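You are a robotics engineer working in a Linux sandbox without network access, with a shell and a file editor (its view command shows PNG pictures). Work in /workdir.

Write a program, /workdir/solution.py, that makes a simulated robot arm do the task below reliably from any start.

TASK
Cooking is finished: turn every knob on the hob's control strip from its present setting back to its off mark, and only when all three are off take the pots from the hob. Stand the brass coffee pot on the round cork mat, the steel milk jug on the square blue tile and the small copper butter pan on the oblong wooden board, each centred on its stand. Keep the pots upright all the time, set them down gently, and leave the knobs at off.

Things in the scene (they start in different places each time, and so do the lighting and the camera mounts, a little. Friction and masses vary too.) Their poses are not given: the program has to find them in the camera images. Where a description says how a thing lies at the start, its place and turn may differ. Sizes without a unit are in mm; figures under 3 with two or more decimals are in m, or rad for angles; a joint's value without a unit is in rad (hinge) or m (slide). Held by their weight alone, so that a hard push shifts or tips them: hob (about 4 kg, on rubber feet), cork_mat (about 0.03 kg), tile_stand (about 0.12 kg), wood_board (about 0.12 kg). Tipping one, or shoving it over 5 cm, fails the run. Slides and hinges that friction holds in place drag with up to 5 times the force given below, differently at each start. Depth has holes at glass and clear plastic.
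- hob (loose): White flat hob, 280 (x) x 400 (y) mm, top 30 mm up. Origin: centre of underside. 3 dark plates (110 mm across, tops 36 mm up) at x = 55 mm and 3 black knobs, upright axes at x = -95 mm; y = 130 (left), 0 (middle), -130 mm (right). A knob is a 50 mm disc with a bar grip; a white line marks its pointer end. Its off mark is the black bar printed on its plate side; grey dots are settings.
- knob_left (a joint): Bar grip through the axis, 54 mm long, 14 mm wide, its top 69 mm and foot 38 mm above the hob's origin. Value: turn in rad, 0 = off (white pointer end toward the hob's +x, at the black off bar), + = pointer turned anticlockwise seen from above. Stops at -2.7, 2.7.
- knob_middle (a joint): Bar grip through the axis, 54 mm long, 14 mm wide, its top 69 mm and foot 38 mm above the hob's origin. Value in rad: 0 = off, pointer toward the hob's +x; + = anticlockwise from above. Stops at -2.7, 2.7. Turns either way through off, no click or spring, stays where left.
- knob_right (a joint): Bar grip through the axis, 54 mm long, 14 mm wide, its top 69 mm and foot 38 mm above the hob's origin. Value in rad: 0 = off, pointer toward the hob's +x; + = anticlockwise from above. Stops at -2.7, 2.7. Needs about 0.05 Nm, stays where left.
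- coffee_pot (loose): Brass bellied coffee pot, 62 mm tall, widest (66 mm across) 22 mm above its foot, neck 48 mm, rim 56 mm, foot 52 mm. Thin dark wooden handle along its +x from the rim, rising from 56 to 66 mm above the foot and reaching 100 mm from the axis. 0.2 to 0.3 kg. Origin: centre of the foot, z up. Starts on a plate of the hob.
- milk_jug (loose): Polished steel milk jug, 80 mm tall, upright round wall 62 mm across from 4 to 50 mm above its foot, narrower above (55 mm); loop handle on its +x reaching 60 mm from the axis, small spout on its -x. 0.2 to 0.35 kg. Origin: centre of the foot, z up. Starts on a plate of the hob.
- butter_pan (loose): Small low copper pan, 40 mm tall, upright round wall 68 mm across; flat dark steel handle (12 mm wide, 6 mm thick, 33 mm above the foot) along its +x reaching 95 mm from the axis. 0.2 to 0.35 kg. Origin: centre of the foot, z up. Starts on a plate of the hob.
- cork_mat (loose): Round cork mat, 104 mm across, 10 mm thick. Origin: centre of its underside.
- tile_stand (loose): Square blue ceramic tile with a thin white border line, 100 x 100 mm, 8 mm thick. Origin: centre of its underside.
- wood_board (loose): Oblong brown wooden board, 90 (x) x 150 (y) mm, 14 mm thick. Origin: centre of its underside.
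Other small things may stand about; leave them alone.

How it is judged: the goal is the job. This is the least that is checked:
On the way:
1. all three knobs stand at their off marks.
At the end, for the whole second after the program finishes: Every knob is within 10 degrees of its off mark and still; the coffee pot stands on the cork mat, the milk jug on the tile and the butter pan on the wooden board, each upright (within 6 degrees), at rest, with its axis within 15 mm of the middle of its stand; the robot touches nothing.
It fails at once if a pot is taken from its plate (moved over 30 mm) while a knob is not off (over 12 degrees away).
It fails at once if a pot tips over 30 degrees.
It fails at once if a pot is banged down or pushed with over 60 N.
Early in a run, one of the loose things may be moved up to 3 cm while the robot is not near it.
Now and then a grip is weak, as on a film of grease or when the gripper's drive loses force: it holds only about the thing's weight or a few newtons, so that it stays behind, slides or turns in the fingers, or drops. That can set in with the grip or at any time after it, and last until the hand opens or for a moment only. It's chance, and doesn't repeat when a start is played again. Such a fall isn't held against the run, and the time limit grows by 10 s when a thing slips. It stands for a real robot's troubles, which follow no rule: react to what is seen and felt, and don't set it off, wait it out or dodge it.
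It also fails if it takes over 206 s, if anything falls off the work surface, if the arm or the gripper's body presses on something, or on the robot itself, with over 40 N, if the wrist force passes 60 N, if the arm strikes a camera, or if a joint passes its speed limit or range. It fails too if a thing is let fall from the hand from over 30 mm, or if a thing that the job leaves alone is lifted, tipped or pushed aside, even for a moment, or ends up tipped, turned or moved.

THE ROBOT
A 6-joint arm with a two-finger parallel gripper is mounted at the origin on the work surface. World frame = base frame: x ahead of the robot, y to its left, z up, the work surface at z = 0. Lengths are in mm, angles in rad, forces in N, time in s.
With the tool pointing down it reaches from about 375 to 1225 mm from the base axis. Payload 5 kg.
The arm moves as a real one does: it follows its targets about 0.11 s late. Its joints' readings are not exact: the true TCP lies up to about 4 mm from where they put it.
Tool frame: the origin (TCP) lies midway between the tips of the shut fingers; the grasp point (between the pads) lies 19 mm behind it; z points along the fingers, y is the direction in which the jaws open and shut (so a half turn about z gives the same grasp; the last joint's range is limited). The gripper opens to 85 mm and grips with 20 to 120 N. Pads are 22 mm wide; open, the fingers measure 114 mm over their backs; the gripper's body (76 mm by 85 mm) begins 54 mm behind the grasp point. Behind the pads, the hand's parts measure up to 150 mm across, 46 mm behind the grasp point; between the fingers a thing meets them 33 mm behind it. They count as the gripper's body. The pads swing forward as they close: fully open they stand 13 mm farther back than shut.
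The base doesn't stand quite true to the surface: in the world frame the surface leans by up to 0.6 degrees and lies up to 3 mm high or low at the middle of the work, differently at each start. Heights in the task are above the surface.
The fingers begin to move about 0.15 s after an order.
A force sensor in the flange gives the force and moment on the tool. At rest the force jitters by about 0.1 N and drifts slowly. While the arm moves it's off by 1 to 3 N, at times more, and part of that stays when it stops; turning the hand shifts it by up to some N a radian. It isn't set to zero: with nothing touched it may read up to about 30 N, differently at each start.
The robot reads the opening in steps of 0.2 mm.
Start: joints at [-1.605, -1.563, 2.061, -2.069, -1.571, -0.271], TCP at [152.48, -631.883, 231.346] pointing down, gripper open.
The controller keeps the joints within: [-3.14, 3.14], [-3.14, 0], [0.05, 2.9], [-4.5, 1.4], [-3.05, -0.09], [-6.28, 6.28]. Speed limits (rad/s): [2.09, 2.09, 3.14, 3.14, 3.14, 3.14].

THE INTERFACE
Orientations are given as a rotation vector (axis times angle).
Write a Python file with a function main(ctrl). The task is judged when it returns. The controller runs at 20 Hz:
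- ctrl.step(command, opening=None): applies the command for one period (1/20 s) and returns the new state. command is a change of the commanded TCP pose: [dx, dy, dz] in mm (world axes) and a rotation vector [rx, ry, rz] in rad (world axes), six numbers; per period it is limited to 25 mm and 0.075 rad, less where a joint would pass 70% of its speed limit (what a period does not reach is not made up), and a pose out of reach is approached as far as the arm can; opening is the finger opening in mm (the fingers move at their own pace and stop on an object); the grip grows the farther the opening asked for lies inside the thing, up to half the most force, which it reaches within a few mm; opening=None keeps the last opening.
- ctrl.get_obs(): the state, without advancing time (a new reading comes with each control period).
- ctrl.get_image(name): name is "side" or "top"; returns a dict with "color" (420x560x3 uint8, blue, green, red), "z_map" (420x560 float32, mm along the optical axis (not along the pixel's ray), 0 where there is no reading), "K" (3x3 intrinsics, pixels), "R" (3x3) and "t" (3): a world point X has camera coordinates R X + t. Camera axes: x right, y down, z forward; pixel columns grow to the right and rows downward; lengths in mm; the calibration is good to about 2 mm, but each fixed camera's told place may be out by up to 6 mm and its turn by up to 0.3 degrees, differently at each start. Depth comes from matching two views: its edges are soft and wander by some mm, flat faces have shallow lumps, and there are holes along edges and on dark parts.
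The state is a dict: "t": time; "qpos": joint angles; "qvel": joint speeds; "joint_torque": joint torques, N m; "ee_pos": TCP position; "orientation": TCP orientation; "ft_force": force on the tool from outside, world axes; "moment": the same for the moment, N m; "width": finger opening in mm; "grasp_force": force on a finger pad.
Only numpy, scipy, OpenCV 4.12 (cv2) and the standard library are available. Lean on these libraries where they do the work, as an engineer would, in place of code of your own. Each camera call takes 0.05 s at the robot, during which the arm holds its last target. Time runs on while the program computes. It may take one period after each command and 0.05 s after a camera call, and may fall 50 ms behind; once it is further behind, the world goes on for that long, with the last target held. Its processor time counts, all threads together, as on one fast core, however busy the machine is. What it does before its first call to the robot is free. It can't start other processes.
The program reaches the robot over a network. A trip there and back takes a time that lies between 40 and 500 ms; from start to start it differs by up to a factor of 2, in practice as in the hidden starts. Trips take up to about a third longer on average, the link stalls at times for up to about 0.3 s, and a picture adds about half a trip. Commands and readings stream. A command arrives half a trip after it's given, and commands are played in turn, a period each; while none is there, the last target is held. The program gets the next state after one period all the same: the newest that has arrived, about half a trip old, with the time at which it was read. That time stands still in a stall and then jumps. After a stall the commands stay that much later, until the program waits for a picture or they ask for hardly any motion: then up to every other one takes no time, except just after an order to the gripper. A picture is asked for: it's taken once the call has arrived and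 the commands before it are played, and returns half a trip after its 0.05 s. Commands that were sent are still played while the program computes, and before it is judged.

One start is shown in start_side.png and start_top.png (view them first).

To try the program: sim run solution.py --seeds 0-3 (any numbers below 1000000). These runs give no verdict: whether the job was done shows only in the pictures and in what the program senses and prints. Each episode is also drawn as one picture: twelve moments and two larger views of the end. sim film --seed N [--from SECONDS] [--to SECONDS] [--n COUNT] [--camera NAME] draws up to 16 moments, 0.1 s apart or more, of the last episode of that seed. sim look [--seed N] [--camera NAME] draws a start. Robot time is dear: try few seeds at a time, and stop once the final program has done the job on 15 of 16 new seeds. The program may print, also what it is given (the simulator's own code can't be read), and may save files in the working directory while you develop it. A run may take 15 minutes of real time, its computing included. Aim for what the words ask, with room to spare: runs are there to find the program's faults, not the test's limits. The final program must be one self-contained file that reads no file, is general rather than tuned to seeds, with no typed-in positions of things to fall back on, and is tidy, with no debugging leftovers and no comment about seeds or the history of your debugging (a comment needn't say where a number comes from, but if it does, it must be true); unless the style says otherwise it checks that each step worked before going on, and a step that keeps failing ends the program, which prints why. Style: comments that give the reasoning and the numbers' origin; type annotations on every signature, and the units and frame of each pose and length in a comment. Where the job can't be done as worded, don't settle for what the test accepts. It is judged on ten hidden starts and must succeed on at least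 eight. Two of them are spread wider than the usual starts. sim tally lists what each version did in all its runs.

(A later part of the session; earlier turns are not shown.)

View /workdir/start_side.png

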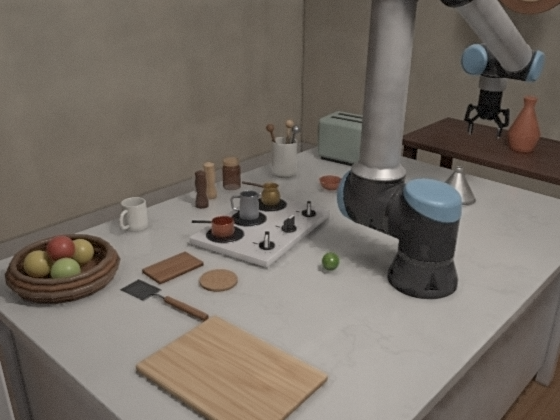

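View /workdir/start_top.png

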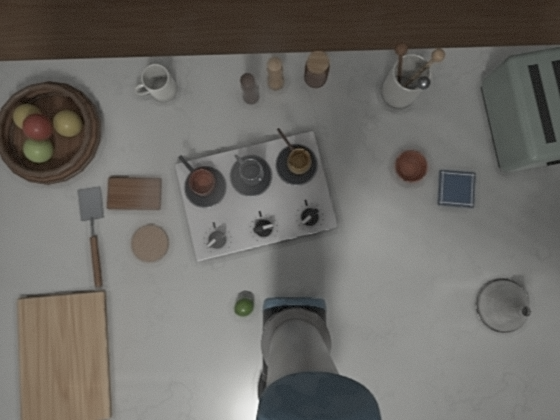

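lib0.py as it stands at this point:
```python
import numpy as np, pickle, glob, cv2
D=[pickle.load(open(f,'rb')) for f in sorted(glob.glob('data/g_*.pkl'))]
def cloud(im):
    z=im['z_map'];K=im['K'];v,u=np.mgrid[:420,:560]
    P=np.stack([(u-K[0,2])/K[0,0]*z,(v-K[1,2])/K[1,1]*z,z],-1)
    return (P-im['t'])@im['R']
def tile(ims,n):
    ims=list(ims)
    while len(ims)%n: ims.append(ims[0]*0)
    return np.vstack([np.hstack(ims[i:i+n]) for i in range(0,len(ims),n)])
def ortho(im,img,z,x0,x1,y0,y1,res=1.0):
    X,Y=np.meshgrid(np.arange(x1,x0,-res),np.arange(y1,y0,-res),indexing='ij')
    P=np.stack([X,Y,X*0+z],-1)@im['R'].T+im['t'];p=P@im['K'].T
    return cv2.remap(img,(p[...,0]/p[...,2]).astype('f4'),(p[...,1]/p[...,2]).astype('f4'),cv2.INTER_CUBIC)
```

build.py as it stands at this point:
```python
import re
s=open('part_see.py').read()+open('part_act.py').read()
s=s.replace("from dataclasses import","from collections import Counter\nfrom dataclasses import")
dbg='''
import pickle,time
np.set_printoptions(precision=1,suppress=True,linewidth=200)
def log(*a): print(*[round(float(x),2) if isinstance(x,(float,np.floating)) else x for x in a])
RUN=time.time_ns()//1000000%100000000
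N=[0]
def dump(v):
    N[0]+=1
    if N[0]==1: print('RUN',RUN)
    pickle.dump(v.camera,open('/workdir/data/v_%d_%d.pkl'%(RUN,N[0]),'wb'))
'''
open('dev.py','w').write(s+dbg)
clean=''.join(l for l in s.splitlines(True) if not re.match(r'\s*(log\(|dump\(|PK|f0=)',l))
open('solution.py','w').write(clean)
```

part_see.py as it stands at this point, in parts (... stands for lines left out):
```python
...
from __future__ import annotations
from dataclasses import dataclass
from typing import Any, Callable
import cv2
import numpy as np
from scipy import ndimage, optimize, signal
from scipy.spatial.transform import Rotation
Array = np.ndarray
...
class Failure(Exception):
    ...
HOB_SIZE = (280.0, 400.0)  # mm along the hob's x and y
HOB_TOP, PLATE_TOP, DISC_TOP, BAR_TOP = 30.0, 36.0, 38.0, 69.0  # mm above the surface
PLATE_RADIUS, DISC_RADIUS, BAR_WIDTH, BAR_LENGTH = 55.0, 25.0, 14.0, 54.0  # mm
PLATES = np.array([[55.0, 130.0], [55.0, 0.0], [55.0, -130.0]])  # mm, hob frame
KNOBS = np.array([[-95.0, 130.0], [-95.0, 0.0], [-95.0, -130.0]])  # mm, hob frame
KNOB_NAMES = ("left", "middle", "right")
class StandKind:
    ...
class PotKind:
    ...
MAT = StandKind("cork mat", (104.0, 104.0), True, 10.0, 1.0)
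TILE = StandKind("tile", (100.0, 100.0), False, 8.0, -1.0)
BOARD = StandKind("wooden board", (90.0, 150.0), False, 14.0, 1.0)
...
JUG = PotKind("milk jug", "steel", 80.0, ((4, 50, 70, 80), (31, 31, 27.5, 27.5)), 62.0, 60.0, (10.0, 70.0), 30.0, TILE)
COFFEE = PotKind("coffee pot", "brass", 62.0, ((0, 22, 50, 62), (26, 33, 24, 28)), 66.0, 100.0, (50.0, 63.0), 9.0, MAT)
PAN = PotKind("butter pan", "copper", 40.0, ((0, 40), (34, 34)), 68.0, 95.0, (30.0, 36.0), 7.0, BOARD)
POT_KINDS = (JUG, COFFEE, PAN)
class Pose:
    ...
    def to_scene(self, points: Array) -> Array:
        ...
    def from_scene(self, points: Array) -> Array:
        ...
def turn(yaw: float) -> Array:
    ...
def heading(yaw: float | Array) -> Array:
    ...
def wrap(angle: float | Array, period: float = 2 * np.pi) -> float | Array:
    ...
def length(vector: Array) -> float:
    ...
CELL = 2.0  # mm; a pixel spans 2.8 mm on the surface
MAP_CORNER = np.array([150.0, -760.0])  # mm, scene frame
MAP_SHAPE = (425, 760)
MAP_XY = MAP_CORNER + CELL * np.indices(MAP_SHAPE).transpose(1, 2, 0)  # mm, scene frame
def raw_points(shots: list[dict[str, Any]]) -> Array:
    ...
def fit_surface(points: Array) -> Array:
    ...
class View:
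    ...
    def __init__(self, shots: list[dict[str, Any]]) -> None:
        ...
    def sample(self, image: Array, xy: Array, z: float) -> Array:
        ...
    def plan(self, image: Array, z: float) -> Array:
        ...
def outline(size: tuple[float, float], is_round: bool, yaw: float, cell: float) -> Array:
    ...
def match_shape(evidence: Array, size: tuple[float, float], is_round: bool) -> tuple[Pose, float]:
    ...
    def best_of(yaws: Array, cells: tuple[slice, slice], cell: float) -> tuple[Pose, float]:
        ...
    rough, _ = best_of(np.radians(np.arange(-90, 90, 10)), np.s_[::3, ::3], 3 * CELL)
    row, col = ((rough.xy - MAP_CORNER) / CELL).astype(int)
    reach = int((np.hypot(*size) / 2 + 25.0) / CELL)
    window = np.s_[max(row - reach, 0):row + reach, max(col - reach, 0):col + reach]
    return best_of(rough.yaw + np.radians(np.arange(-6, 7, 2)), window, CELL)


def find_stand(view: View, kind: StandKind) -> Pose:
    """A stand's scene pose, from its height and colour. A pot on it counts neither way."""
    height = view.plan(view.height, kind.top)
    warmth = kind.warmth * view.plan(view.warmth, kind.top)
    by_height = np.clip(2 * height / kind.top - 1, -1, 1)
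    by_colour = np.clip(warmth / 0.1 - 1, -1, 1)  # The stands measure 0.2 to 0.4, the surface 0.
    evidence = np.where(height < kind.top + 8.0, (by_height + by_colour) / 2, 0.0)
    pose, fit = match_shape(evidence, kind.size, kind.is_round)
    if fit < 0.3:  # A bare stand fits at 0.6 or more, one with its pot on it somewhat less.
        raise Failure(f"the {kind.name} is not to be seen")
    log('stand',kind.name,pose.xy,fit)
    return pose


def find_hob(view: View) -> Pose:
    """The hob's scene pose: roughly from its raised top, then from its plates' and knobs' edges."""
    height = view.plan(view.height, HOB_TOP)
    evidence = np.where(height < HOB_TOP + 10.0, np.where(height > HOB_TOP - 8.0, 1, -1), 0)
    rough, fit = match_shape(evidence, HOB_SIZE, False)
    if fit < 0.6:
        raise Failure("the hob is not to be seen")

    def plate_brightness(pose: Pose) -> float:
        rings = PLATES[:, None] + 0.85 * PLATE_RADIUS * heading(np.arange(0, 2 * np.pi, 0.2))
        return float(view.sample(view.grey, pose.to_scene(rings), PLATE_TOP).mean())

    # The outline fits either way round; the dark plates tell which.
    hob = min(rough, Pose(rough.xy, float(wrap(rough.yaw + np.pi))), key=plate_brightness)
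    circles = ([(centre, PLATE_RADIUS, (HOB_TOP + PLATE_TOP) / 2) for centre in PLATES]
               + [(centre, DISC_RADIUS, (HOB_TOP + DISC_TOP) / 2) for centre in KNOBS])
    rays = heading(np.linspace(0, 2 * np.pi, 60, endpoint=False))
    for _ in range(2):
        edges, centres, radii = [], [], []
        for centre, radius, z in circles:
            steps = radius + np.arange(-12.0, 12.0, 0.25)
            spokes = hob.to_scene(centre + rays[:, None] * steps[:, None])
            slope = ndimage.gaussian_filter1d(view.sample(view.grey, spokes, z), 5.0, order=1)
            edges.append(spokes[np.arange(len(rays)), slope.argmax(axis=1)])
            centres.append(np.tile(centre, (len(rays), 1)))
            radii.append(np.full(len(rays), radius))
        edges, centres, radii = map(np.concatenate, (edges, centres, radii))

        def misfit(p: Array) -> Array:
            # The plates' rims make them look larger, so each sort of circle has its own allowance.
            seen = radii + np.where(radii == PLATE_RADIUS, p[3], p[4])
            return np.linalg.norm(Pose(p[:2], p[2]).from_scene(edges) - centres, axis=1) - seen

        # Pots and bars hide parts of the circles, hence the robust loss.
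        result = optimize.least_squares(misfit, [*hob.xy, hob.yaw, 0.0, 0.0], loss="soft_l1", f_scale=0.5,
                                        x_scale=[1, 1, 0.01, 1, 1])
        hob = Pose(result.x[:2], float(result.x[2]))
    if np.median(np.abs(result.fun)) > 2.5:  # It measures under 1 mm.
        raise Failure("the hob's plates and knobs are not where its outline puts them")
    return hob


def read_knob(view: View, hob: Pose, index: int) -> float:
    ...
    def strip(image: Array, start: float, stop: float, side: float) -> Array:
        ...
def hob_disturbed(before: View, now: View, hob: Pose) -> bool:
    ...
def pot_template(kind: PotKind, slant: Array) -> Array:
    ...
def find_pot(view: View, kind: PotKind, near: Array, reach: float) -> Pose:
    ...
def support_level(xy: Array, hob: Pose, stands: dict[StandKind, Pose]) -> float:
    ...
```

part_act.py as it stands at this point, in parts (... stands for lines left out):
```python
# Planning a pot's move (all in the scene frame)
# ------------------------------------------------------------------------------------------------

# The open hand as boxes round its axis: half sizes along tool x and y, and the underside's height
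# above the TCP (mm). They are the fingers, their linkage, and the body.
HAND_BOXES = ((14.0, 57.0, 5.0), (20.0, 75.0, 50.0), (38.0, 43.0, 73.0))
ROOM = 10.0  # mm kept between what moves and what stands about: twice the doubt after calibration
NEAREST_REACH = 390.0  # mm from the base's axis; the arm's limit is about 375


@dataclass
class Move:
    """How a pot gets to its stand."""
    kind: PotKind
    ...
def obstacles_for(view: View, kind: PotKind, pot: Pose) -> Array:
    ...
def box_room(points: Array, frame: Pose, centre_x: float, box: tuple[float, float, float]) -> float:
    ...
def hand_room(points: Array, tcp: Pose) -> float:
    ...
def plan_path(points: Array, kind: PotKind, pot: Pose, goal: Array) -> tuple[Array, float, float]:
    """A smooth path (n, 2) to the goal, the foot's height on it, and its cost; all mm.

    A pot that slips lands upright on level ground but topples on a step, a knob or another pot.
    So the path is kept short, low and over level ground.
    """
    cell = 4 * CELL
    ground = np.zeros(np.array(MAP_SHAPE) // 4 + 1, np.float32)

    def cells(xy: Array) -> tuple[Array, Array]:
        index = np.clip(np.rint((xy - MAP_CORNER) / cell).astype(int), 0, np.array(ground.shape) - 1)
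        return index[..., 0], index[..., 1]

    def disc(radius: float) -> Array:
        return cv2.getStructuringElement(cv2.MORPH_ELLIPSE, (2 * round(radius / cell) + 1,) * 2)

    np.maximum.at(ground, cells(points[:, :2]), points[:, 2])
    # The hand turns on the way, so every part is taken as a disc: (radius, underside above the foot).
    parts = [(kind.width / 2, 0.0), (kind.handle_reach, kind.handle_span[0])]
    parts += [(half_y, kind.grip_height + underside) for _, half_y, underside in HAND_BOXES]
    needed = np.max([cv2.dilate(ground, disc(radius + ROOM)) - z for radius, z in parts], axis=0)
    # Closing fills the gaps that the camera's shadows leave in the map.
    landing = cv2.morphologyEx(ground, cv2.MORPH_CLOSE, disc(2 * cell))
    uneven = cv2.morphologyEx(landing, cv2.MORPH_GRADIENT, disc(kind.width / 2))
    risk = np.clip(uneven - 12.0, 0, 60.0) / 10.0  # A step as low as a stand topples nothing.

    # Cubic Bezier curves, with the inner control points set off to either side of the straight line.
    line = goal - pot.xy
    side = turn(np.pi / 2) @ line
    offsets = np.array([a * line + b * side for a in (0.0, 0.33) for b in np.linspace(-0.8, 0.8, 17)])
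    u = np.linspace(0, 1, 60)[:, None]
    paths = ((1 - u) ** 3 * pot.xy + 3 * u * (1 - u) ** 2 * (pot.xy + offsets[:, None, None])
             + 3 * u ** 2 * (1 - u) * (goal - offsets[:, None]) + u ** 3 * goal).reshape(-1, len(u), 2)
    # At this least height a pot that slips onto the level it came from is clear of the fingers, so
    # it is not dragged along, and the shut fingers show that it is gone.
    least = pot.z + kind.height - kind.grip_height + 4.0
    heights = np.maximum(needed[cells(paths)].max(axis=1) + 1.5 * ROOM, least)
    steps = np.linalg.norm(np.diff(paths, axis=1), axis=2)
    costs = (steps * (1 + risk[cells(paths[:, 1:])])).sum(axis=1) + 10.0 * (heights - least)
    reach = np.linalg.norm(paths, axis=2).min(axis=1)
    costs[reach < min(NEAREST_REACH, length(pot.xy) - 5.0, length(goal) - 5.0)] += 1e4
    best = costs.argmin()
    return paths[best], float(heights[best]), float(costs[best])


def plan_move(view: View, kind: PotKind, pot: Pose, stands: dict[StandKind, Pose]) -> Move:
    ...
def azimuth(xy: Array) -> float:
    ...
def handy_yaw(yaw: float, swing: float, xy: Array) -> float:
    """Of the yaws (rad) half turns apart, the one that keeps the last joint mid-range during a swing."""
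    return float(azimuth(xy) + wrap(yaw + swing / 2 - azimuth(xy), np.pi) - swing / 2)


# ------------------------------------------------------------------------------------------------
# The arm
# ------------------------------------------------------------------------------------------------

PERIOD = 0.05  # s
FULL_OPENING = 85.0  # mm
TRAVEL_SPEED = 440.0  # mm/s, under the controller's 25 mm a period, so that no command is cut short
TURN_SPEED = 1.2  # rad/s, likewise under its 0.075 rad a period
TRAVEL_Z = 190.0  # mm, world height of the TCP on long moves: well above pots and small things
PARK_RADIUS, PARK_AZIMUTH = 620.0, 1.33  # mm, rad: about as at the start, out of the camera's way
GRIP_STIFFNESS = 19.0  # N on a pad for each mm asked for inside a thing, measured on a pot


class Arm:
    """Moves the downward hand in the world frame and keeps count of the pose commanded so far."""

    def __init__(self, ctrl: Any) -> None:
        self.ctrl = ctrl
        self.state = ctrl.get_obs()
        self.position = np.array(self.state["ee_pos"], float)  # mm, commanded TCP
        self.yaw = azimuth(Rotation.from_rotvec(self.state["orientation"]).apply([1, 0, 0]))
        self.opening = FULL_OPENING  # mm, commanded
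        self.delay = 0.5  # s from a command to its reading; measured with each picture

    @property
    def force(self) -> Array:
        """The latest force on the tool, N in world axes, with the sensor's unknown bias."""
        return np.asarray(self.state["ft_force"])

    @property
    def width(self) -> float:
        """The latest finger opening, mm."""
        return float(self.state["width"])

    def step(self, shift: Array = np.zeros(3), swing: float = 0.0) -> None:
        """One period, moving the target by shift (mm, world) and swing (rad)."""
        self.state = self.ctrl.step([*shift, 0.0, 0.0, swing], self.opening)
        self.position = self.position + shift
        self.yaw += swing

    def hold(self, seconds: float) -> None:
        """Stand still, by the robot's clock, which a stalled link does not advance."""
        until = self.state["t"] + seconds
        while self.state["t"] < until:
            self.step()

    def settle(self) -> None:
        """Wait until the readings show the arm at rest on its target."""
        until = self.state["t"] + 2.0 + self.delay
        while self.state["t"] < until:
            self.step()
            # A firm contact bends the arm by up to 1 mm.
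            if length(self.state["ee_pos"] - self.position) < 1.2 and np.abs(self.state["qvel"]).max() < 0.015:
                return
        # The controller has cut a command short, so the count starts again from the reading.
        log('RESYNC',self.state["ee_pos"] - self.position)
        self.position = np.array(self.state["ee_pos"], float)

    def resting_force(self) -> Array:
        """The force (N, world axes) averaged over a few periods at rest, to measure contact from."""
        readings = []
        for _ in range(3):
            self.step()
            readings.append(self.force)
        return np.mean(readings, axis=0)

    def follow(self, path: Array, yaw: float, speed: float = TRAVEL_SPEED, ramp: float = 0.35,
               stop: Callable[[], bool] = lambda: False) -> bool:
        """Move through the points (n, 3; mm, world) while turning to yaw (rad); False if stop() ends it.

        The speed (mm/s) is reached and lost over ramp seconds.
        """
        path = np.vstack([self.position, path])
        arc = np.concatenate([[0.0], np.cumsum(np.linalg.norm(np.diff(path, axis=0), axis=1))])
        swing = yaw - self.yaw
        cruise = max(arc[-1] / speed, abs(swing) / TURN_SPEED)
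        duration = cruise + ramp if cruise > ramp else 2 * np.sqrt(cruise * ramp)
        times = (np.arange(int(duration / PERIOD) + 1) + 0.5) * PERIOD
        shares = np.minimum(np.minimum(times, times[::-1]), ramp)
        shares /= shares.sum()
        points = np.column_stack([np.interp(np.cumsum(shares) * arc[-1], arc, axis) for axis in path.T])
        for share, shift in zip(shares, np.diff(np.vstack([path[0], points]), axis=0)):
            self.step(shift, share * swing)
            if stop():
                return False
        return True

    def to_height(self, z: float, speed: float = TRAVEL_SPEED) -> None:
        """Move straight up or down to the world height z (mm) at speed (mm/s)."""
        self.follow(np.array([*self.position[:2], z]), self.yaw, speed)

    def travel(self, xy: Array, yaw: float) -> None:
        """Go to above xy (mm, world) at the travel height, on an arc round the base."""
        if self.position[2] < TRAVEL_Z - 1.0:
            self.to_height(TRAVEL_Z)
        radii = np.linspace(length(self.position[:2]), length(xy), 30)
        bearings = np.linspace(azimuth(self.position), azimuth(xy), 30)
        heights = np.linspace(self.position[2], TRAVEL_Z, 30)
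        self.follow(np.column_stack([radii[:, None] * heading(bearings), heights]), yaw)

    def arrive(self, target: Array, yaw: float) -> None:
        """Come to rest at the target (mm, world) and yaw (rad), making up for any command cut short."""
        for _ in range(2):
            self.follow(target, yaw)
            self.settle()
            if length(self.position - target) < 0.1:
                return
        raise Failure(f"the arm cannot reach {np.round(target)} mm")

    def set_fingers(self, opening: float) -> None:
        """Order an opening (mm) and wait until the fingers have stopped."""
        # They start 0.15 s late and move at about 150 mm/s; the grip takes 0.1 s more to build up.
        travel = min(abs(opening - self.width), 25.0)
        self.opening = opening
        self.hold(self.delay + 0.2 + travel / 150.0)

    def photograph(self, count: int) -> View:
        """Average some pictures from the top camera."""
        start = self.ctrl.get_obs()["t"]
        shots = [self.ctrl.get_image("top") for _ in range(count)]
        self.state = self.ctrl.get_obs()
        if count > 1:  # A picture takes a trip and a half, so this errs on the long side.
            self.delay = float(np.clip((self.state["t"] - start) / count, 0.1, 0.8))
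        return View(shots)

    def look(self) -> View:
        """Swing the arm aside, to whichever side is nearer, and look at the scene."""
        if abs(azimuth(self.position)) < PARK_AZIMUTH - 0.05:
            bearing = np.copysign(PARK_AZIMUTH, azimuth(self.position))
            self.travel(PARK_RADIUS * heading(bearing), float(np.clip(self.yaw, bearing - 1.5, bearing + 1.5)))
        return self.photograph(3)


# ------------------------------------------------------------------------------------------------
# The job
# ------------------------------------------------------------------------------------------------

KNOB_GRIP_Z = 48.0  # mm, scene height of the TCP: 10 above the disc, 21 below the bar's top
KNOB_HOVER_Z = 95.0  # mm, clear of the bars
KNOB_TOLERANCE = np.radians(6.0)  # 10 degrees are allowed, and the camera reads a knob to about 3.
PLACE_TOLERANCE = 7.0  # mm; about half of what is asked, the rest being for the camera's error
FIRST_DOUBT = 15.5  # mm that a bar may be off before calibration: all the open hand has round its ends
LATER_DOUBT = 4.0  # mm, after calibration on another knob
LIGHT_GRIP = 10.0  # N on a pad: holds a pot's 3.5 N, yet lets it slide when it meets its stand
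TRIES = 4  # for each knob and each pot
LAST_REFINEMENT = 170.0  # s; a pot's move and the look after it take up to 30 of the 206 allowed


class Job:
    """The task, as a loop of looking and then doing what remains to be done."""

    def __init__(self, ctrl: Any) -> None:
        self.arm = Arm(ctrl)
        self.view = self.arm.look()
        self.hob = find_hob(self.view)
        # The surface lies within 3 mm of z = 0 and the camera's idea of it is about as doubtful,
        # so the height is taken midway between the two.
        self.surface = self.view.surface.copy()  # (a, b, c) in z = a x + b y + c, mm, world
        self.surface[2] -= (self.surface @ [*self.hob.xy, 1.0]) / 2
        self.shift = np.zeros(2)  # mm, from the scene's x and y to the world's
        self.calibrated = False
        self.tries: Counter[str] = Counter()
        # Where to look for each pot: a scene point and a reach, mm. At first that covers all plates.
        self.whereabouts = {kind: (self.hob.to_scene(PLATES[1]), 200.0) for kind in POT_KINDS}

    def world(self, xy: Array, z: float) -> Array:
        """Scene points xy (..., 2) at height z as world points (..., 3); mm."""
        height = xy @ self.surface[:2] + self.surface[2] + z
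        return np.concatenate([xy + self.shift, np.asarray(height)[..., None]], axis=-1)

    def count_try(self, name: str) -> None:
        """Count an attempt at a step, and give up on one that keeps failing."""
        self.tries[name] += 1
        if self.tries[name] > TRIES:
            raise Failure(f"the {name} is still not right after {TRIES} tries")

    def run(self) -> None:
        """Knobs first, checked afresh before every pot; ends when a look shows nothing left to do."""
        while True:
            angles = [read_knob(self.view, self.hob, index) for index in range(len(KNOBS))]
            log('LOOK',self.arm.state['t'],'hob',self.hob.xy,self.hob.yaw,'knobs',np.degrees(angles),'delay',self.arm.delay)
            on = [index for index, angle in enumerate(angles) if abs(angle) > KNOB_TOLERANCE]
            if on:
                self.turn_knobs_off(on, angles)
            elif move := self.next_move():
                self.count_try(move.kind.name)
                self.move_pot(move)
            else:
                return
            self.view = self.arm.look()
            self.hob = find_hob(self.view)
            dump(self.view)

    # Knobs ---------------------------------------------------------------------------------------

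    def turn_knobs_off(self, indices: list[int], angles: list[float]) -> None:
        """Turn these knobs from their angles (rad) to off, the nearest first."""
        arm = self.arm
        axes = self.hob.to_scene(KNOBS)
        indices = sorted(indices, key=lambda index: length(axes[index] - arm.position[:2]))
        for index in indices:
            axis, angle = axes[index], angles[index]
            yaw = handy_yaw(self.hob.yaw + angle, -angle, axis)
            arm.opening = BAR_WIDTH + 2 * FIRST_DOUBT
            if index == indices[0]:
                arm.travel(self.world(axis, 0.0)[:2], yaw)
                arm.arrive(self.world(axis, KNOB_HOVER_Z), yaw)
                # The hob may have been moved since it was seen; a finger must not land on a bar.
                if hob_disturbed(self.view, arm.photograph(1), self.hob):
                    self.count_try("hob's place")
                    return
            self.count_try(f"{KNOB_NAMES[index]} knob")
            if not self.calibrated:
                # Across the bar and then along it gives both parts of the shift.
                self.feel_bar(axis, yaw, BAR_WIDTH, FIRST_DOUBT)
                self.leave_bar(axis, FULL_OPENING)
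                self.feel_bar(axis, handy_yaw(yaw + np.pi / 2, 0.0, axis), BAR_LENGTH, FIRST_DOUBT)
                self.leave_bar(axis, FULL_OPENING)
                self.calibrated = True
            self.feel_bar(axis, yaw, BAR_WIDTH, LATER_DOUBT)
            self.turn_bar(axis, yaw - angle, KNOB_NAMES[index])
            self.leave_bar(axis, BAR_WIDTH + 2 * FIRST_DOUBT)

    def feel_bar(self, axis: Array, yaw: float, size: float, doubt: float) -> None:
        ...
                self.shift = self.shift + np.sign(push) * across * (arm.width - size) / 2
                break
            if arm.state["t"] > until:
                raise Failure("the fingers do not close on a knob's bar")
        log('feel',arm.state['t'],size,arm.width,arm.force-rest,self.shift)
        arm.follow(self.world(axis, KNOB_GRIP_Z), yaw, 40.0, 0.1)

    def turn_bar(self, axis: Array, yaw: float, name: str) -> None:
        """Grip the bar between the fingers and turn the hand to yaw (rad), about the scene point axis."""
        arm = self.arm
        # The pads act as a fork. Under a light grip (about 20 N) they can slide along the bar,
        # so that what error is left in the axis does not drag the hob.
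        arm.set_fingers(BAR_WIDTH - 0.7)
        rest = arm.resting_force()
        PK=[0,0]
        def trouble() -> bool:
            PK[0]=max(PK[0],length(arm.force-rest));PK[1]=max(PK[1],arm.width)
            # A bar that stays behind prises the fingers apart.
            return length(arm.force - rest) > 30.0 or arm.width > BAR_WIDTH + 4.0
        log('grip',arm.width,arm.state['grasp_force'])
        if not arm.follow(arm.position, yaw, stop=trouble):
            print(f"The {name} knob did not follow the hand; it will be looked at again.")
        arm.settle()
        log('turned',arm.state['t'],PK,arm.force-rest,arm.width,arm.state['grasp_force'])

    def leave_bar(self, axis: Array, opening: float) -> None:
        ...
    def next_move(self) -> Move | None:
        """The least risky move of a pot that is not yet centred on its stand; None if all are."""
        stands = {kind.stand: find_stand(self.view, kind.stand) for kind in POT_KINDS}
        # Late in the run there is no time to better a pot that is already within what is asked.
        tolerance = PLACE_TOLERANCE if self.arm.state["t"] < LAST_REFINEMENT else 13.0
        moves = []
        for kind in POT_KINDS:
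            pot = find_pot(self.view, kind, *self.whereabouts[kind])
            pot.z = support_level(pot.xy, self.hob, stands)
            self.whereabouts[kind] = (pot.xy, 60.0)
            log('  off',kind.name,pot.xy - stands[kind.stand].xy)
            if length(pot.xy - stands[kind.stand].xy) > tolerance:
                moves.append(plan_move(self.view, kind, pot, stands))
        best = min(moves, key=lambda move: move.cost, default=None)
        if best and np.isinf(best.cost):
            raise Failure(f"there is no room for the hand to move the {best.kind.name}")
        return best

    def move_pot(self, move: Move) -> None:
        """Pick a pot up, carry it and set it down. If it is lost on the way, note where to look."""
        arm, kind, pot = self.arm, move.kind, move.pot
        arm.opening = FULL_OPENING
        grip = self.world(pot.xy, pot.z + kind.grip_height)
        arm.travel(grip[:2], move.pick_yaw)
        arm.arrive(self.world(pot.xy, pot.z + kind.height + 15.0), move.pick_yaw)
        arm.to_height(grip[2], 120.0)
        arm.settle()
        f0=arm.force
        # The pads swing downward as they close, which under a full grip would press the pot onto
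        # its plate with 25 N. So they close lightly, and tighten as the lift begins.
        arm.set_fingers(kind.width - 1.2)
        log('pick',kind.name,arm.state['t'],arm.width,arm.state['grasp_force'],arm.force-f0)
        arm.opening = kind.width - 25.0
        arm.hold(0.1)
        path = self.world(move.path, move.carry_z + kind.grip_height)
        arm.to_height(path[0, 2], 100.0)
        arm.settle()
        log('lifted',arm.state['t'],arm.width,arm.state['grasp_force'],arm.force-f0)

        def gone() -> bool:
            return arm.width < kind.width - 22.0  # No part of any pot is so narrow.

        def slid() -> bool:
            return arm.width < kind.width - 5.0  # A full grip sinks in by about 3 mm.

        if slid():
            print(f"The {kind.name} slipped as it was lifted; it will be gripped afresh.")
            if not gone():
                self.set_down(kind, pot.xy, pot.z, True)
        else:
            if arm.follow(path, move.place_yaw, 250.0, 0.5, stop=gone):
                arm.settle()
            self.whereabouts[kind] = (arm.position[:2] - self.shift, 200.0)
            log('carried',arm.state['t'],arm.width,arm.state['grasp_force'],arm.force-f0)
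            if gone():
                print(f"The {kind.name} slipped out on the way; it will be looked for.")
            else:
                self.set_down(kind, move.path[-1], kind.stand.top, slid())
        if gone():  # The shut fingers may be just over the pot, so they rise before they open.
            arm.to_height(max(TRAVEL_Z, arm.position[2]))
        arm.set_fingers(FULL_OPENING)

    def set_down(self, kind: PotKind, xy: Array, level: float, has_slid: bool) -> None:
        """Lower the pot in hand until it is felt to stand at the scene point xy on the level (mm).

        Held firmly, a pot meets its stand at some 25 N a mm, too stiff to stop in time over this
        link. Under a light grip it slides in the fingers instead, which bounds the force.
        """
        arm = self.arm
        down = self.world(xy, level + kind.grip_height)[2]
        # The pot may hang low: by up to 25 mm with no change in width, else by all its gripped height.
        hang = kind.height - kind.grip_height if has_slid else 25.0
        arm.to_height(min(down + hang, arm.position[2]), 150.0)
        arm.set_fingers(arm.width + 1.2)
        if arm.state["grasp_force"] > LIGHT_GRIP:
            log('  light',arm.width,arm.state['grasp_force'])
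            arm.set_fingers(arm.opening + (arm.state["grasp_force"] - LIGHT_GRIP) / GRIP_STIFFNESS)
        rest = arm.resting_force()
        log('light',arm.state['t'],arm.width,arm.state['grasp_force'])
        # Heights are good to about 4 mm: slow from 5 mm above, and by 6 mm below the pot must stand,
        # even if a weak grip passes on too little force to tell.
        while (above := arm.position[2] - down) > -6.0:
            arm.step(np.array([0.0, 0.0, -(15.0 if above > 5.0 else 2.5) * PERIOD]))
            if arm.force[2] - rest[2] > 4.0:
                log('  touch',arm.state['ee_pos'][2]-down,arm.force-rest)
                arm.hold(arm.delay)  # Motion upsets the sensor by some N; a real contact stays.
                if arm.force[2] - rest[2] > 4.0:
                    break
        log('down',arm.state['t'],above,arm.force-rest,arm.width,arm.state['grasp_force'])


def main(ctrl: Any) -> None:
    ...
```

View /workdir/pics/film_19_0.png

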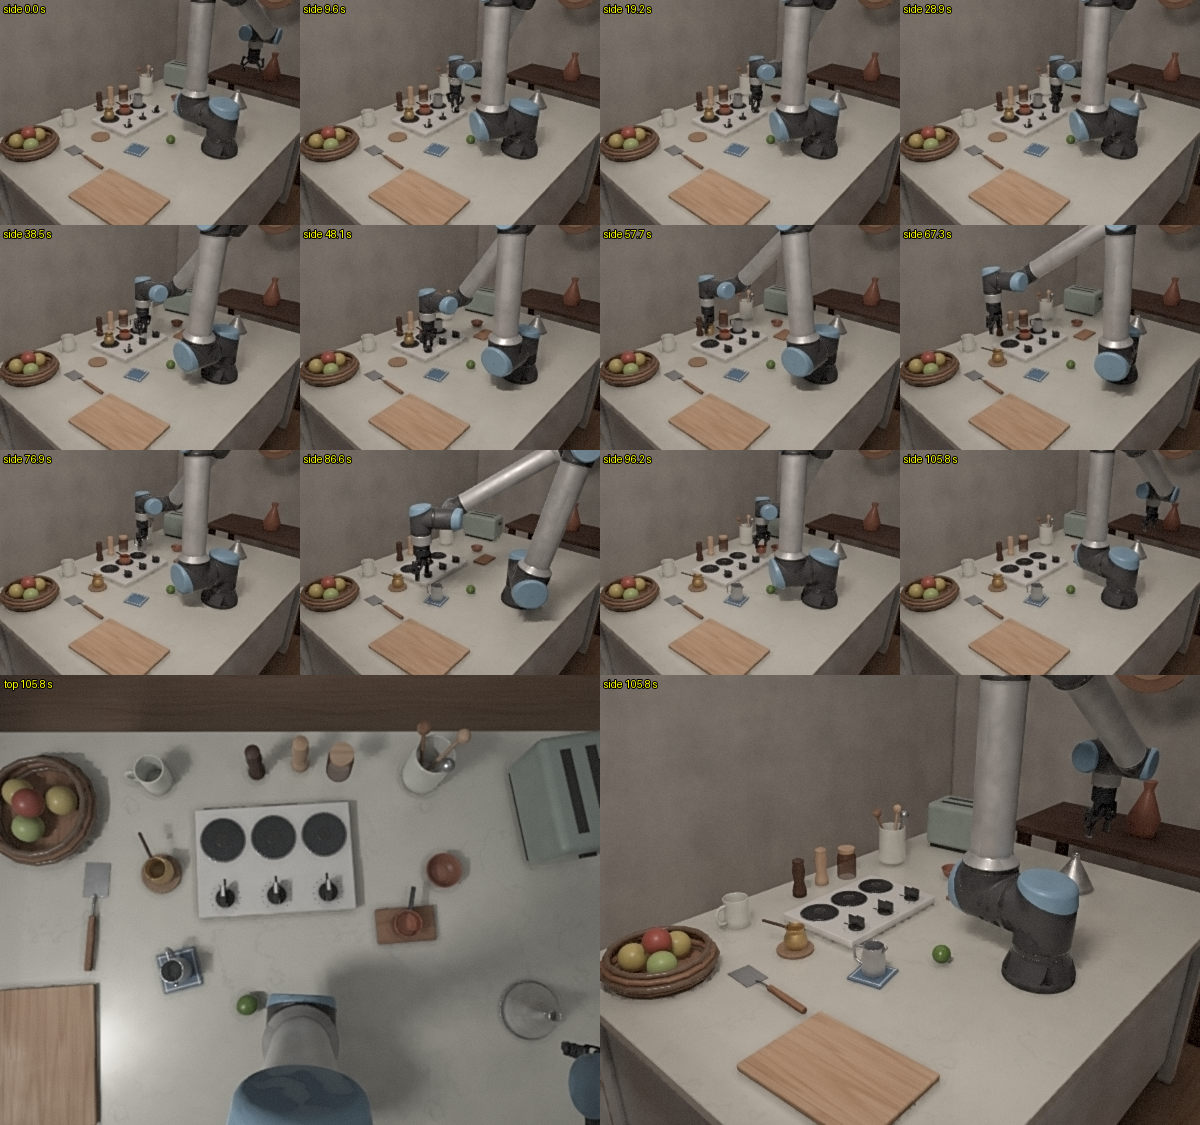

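```bash
cd /workdir; python3 - <<'E'
s=open('part_see.py').read()
a=s.index("def find_stand");b=s.index("def find_hob")
s=s[:a]+'''def find_stand(view: View, kind: StandKind, last: Pose | None) -> Pose:
    """A stand's scene pose, from its height and colour.

    At first it must be bare and flat, which tells it from a bowl. Later it is sought near its last
    pose, and whatever stands on it counts neither way.
    """
    height = view.plan(view.filled_height, kind.top)
    warmth = kind.warmth * view.plan(view.warmth, kind.top)
    by_height = np.clip(2 * height / kind.top - 1, -1, 1)
    by_colour = np.clip(warmth / 0.07 - 1, -1, 1)  # The stands measure 0.15 or more, the surface 0.
    evidence = np.where(height < kind.top + 6.0, (by_height + by_colour) / 2, 0.0 if last else -1.0)
    if last:  # It moves by 30 mm at most, and 15 mm of the surface round it must stay in.
        evidence[np.linalg.norm(MAP_XY - last.xy, axis=-1) > np.hypot(*kind.size) / 2 + 45.0] = 0.0
    pose, fit = match_shape(evidence, kind.size, kind.is_round)
    log('stand',kind.name,pose.xy,fit)
    if fit < 0.25:  # A bare stand fits at 0.6 or more, one under its pot at 0.4 or more.
        raise Failure(f"the {kind.name} is not to be seen")
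    return pose


'''+s[b:]
open('part_see.py','w').write(s)

s=open('part_act.py').read()
s=s.replace('''NEAREST_REACH =''','''UNFELT_SLIDE = 25.0  # mm that a pot can slide down the pads with no change of width (the pan's wall)
NEAREST_REACH =''')
s=s.replace(".max(axis=1) + 1.5 * ROOM, least)",".max(axis=1) + UNFELT_SLIDE + 3.0, least)")
s=s.replace('''GRIP_STIFFNESS = 19.0  # N on a pad for each mm asked for inside a thing, measured on a pot''','''GRIP_STIFFNESS = 30.0  # N on a pad per mm asked for inside a thing; measured as 20 to 32 on the pots''')
s=s.replace('''               stop: Callable[[], bool] = lambda: False) -> bool:''','''               stop: Callable[[], bool] = lambda: False,
               nudge: Callable[[], Array] = lambda: np.zeros(3)) -> bool:''')
s=s.replace('''        The speed (mm/s) is reached and lost over ramp seconds.
''','''        The speed (mm/s) is reached and lost over ramp seconds. What nudge() gives (mm, world) is
        added in each period, and shifts the rest of the path with it.
''').replace("self.step(shift, share * swing)","self.step(shift + nudge(), share * swing)")
s=s.replace('''        log('grip',arm.width,arm.state['grasp_force'])
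        if not arm.follow(arm.position, yaw, stop=trouble):''','''
        def give_way() -> Array:
            # Against about 15 N a mm this halves a force in 0.6 s, slow enough for the link's delay.
            return 0.004 * (arm.force - rest) * [1.0, 1.0, 0.0]

        log('grip',arm.width,arm.state['grasp_force'])
        if not arm.follow(arm.position, yaw, stop=trouble, nudge=give_way):''')
s=s.replace('''        PK=[0,0]
        def trouble''','''        PK=[0,0]

        def trouble''')
s=s.replace('''    def turn_bar(self, axis: Array, yaw: float, name: str) -> None:
        """Grip the bar between the fingers and turn the hand to yaw (rad), about the scene point axis."""''','''    def turn_bar(self, yaw: float, name: str) -> None:
        """Grip the bar that is between the fingers and turn the hand to yaw (rad)."""''').replace("self.turn_bar(axis, yaw","self.turn_bar(yaw")
s=s.replace('''        # The pads act as a fork. Under a light grip (about 20 N) they can slide along the bar,
        # so that what error is left in the axis does not drag the hob.
''','''        # The pads act as a fork, so a light grip (20 to 30 N) is enough. The hand gives way sideways,
        # so that what error is left in the axis does not drag the hob.
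''')
s=s.replace('''        # The pot may hang low: by up to 25 mm with no change in width, else by all its gripped height.
        hang = kind.height - kind.grip_height if has_slid else 25.0
''','''        hang = kind.height - kind.grip_height if has_slid else UNFELT_SLIDE  # mm that it may hang low
''')
s=s.replace('''        arm.set_fingers(arm.width + 1.2)
        if arm.state["grasp_force"] > LIGHT_GRIP:
            log(''','''        arm.set_fingers(arm.width + 0.8)  # Under a full grip the pads are sunk in by more than this.
        for _ in range(3):
            if arm.state["grasp_force"] < 1.5 * LIGHT_GRIP:
                break
            log(''')
s=s.replace('''        if slid():
            print(f"The {kind.name} slipped as''','''        ceiling = path[:, 2].max() + 30.0

        def lift_if_slid() -> Array:
            # A pot that has slid and then caught again hangs low, and must still clear the knobs.
            return np.array([0.0, 0.0, 4.0 if slid() and arm.position[2] < ceiling else 0.0])

        if slid():
            print(f"The {kind.name} slipped as''').replace("250.0, 0.5, stop=gone)","250.0, 0.5, stop=gone, nudge=lift_if_slid)")

# survey with retries
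a=s.index("class Job:");b=s.index("    def world(")
s=s[:a]+'''class Job:
    """The task, as a loop of looking and then doing what remains to be done."""

    def __init__(self, ctrl: Any) -> None:
        self.arm = Arm(ctrl)
        self.stands: dict[StandKind, Pose] = {}
        self.pots: dict[PotKind, Pose] = {}
        self.sought: dict[PotKind, Array] = {}  # mm, scene: where each pot was last seen or held
        self.survey()
        # The surface lies within 3 mm of z = 0 and the camera's idea of it is about as doubtful,
        # so the height is taken midway between the two.
        self.surface = self.view.surface.copy()  # (a, b, c) in z = a x + b y + c, mm, world
        self.surface[2] -= (self.surface @ [*self.hob.xy, 1.0]) / 2
        self.shift = np.zeros(2)  # mm, from the scene's x and y to the world's
        self.calibrated = False
        self.tries: Counter[str] = Counter()

'''+s[b:]
a=s.index("    def run(self)");b=s.index("    # Knobs ---")
s=s[:a]+'''    def survey(self) -> None:
        """Park the arm and find everything afresh; if that fails, once more from the other side."""
        side = 1.0 if self.arm.position[1] > 0 else -1.0
        try:
            self.read_scene(self.arm.look(side))
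        except Failure as failure:
            print(f"Looking again, as {failure}.")
            self.read_scene(self.arm.look(-side))

    def read_scene(self, view: View) -> None:
        """Take the hob, the knobs' angles (rad), the stands and the pots from a view."""
        dump(view)
        self.view = view
        self.hob = find_hob(view)
        self.angles = [read_knob(view, self.hob, index) for index in range(len(KNOBS))]
        log('LOOK',self.arm.state['t'],'hob',self.hob.xy,self.hob.yaw,'knobs',np.degrees(self.angles),'delay',self.arm.delay)
        for kind in POT_KINDS:
            self.stands[kind.stand] = find_stand(view, kind.stand, self.stands.get(kind.stand))
        for kind in POT_KINDS:
            # 200 mm covers all plates from the middle one, and a pot that slipped out on the way.
            pot = find_pot(view, kind, self.sought.get(kind, self.hob.to_scene(PLATES[1])), 200.0)
            pot.z = support_level(pot.xy, self.hob, self.stands)
            self.pots[kind], self.sought[kind] = pot, pot.xy

    def run(self) -> None:
        """Knobs first, checked afresh before every pot; ends when a look shows nothing left to do."""
        while True:
            if on := [index for index, angle in enumerate(self.angles) if abs(angle) > KNOB_TOLERANCE]:
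                self.turn_knobs_off(on)
            elif move := self.next_move():
                self.count_try(move.kind.name)
                self.move_pot(move)
            else:
                return
            self.survey()

'''+s[b:]
s=s.replace('''indices: list[int], angles: list[float]) -> None:
        """Turn these knobs from their angles (rad) to off, the nearest first."""''','''indices: list[int]) -> None:
        """Turn these knobs to off, the nearest first."""''').replace("axes[index], angles[index]","axes[index], self.angles[index]")
a=s.index("        stands = {kind.stand: find_stand");b=s.index("        best = min(moves")
s=s[:a]+'''        # Late in the run there is no time to better a pot that is already within what is asked.
        tolerance = PLACE_TOLERANCE if self.arm.state["t"] < LAST_REFINEMENT else 13.0
        log('  off',*[pot.xy - self.stands[kind.stand].xy for kind, pot in self.pots.items()])
        moves = [plan_move(self.view, kind, pot, self.stands) for kind, pot in self.pots.items()
                 if length(pot.xy - self.stands[kind.stand].xy) > tolerance]
'''+s[b:]
s=s.replace("self.whereabouts[kind] = (arm.position[:2] - self.shift, 200.0)",'self.sought[kind] = arm.state["ee_pos"][:2] - self.shift')
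a=s.index("    def look(self)");b=s.index("        return self.photograph(3)")
s=s[:a]+'''    def look(self, side: float) -> View:
        """Swing the arm aside, to the left (+1) or the right (-1), and look at the scene."""
        bearing = side * PARK_AZIMUTH
        if abs(azimuth(self.position) - bearing) > 0.05:
            self.travel(PARK_RADIUS * heading(bearing), float(np.clip(self.yaw, bearing - 1.5, bearing + 1.5)))
'''+s[b:]
open('part_act.py','w').write(s)
E
python3 build.py; cat > t6.py <<'E'
from lib0 import *
import dev
from dev import *
dev.log=lambda *a: L.append(a)
ms=dev.match_shape
def ms2(e,size,r):
    p,f=ms(e,size,r)
    e=e.copy();e[np.linalg.norm(MAP_XY-p.xy,axis=-1)<85]=-1;q,g=ms(e,size,r);L.append((round(f,2),round(g,2)));return p,f
dev.match_shape=ms2
for d in D:
    L=[];v=View(d['top'][:3])
    for k in (MAT,TILE,BOARD):find_stand(v,k,None)
    print(L[::2])
dev.match_shape=ms
import collections
runs=collections.defaultdict(list)
for f in sorted(glob.glob('data/v_*')):runs[f.split('_')[1]].append(f)
for r,fs in list(runs.items())[1:]:
    st={};so={};print(r)
    for f in fs:
        L=[];v=View([pickle.load(open(f,'rb'))]);h=find_hob(v)
        for k in POT_KINDS:
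            st[k]=find_stand(v,k.stand,st.get(k))
        for k in POT_KINDS:
            try:find_pot(v,k,st[k].xy,200)
            except Failure:pass
        print([(l[2].round().tolist(),round(l[-1],2)) for l in L])
E
python3 t6.py
```

```text
[(0.78, 0.55), (0.72, 0.38), (0.83, 0.45)]
[(0.81, 0.53), (0.71, 0.37), (0.81, 0.44)]
[(0.78, 0.56), (0.71, 0.37), (0.82, 0.43)]
[(0.78, 0.54), (0.72, 0.37), (0.83, 0.47)]
[(0.81, 0.51), (0.73, 0.36), (0.82, 0.44)]
[(0.77, 0.53), (0.71, 0.36), (0.81, 0.44)]
[(0.78, 0.47), (0.72, 0.37), (0.82, 0.44)]
[(0.78, 0.5), (0.74, 0.37), (0.8, 0.44)]
[(0.78, 0.55), (0.74, 0.37), (0.81, 0.44)]
[(0.79, 0.54), (0.72, 0.37), (0.82, 0.42)]
[(0.78, 0.5), (0.69, 0.37), (0.8, 0.45)]
[(0.79, 0.51), (0.73, 0.37), (0.81, 0.43)]
21168582
[([352.0, -420.0], 0.67), ([456.0, 380.0], 0.78), ([596.0, -378.0], 0.78), ([210.0, -576.0], 0.29), ([562.0, 200.0], 0.77), ([600.0, -410.0], 0.18)]
[([352.0, -420.0], 0.68), ([456.0, 382.0], 0.52), ([596.0, -378.0], 0.79), ([210.0, -574.0], 0.29), ([454.0, 378.0], 0.8), ([598.0, -410.0], 0.18)]
[([352.0, -420.0], 0.41), ([456.0, 380.0], 0.55), ([596.0, -378.0], 0.81), ([354.0, -420.0], 0.71), ([454.0, 376.0], 0.75), ([598.0, -410.0], 0.18)]
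[([352.0, -420.0], 0.43), ([456.0, 380.0], 0.56), ([596.0, -378.0], 0.67), ([354.0, -424.0], 0.71), ([456.0, 380.0], 0.73), ([596.0, -380.0], 0.66)]
21168778
[([536.0, 290.0], 0.67), ([494.0, -396.0], 0.75), ([400.0, 356.0], 0.81), ([474.0, 112.0], 0.12), ([482.0, -390.0], -0.13), ([200.0, 156.0], -inf)]
[([536.0, 290.0], 0.48), ([494.0, -398.0], 0.77), ([400.0, 356.0], 0.82), ([534.0, 290.0], 0.75), ([492.0, -394.0], -0.1), ([366.0, 360.0], -0.19)]
[([536.0, 290.0], 0.49), ([494.0, -398.0], 0.5), ([400.0, 356.0], 0.81), ([534.0, 290.0], 0.73), ([494.0, -398.0], 0.76), ([368.0, 360.0], -0.2)]
[([536.0, 290.0], 0.49), ([494.0, -398.0], 0.51), ([400.0, 356.0], 0.72), ([536.0, 290.0], 0.74), ([496.0, -398.0], 0.75), ([398.0, 354.0], 0.56)]
21168832
[([316.0, 300.0], 0.69), ([564.0, 350.0], 0.75), ([426.0, -276.0], 0.81), ([498.0, 204.0], 0.29), ([648.0, 190.0], 0.73), ([570.0, -380.0], 0.15)]
[([316.0, 300.0], 0.69), ([564.0, 352.0], 0.54), ([426.0, -274.0], 0.82), ([498.0, 204.0], 0.27), ([566.0, 348.0], 0.77), ([570.0, -378.0], 0.2)]
[([314.0, 300.0], 0.45), ([564.0, 352.0], 0.53), ([426.0, -276.0], 0.82), ([316.0, 298.0], 0.73), ([566.0, 348.0], 0.77), ([436.0, -306.0], 0.15)]
[([314.0, 300.0], 0.45), ([564.0, 352.0], 0.52), ([426.0, -276.0], 0.72), ([316.0, 298.0], 0.76), ([566.0, 348.0], 0.74), ([424.0, -274.0], 0.6)]
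21169372
[([380.0, -214.0], 0.69), ([636.0, -314.0], 0.74), ([590.0, 298.0], 0.8), ([496.0, -198.0], 0.31), ([648.0, -146.0], 0.73), ([586.0, 102.0], 0.53)]
[([380.0, -216.0], 0.68), ([634.0, -314.0], 0.51), ([588.0, 298.0], 0.81), ([496.0, -200.0], 0.31), ([636.0, -314.0], 0.72), ([584.0, 100.0], 0.53)]
[([380.0, -214.0], 0.7), ([634.0, -312.0], 0.49), ([590.0, 298.0], 0.68), ([500.0, -198.0], 0.31), ([636.0, -314.0], 0.76), ([590.0, 296.0], 0.58)]
[([380.0, -216.0], 0.49), ([634.0, -314.0], 0.52), ([590.0, 296.0], 0.68), ([382.0, -216.0], 0.61), ([640.0, -318.0], 0.7), ([590.0, 296.0], 0.48)]
```

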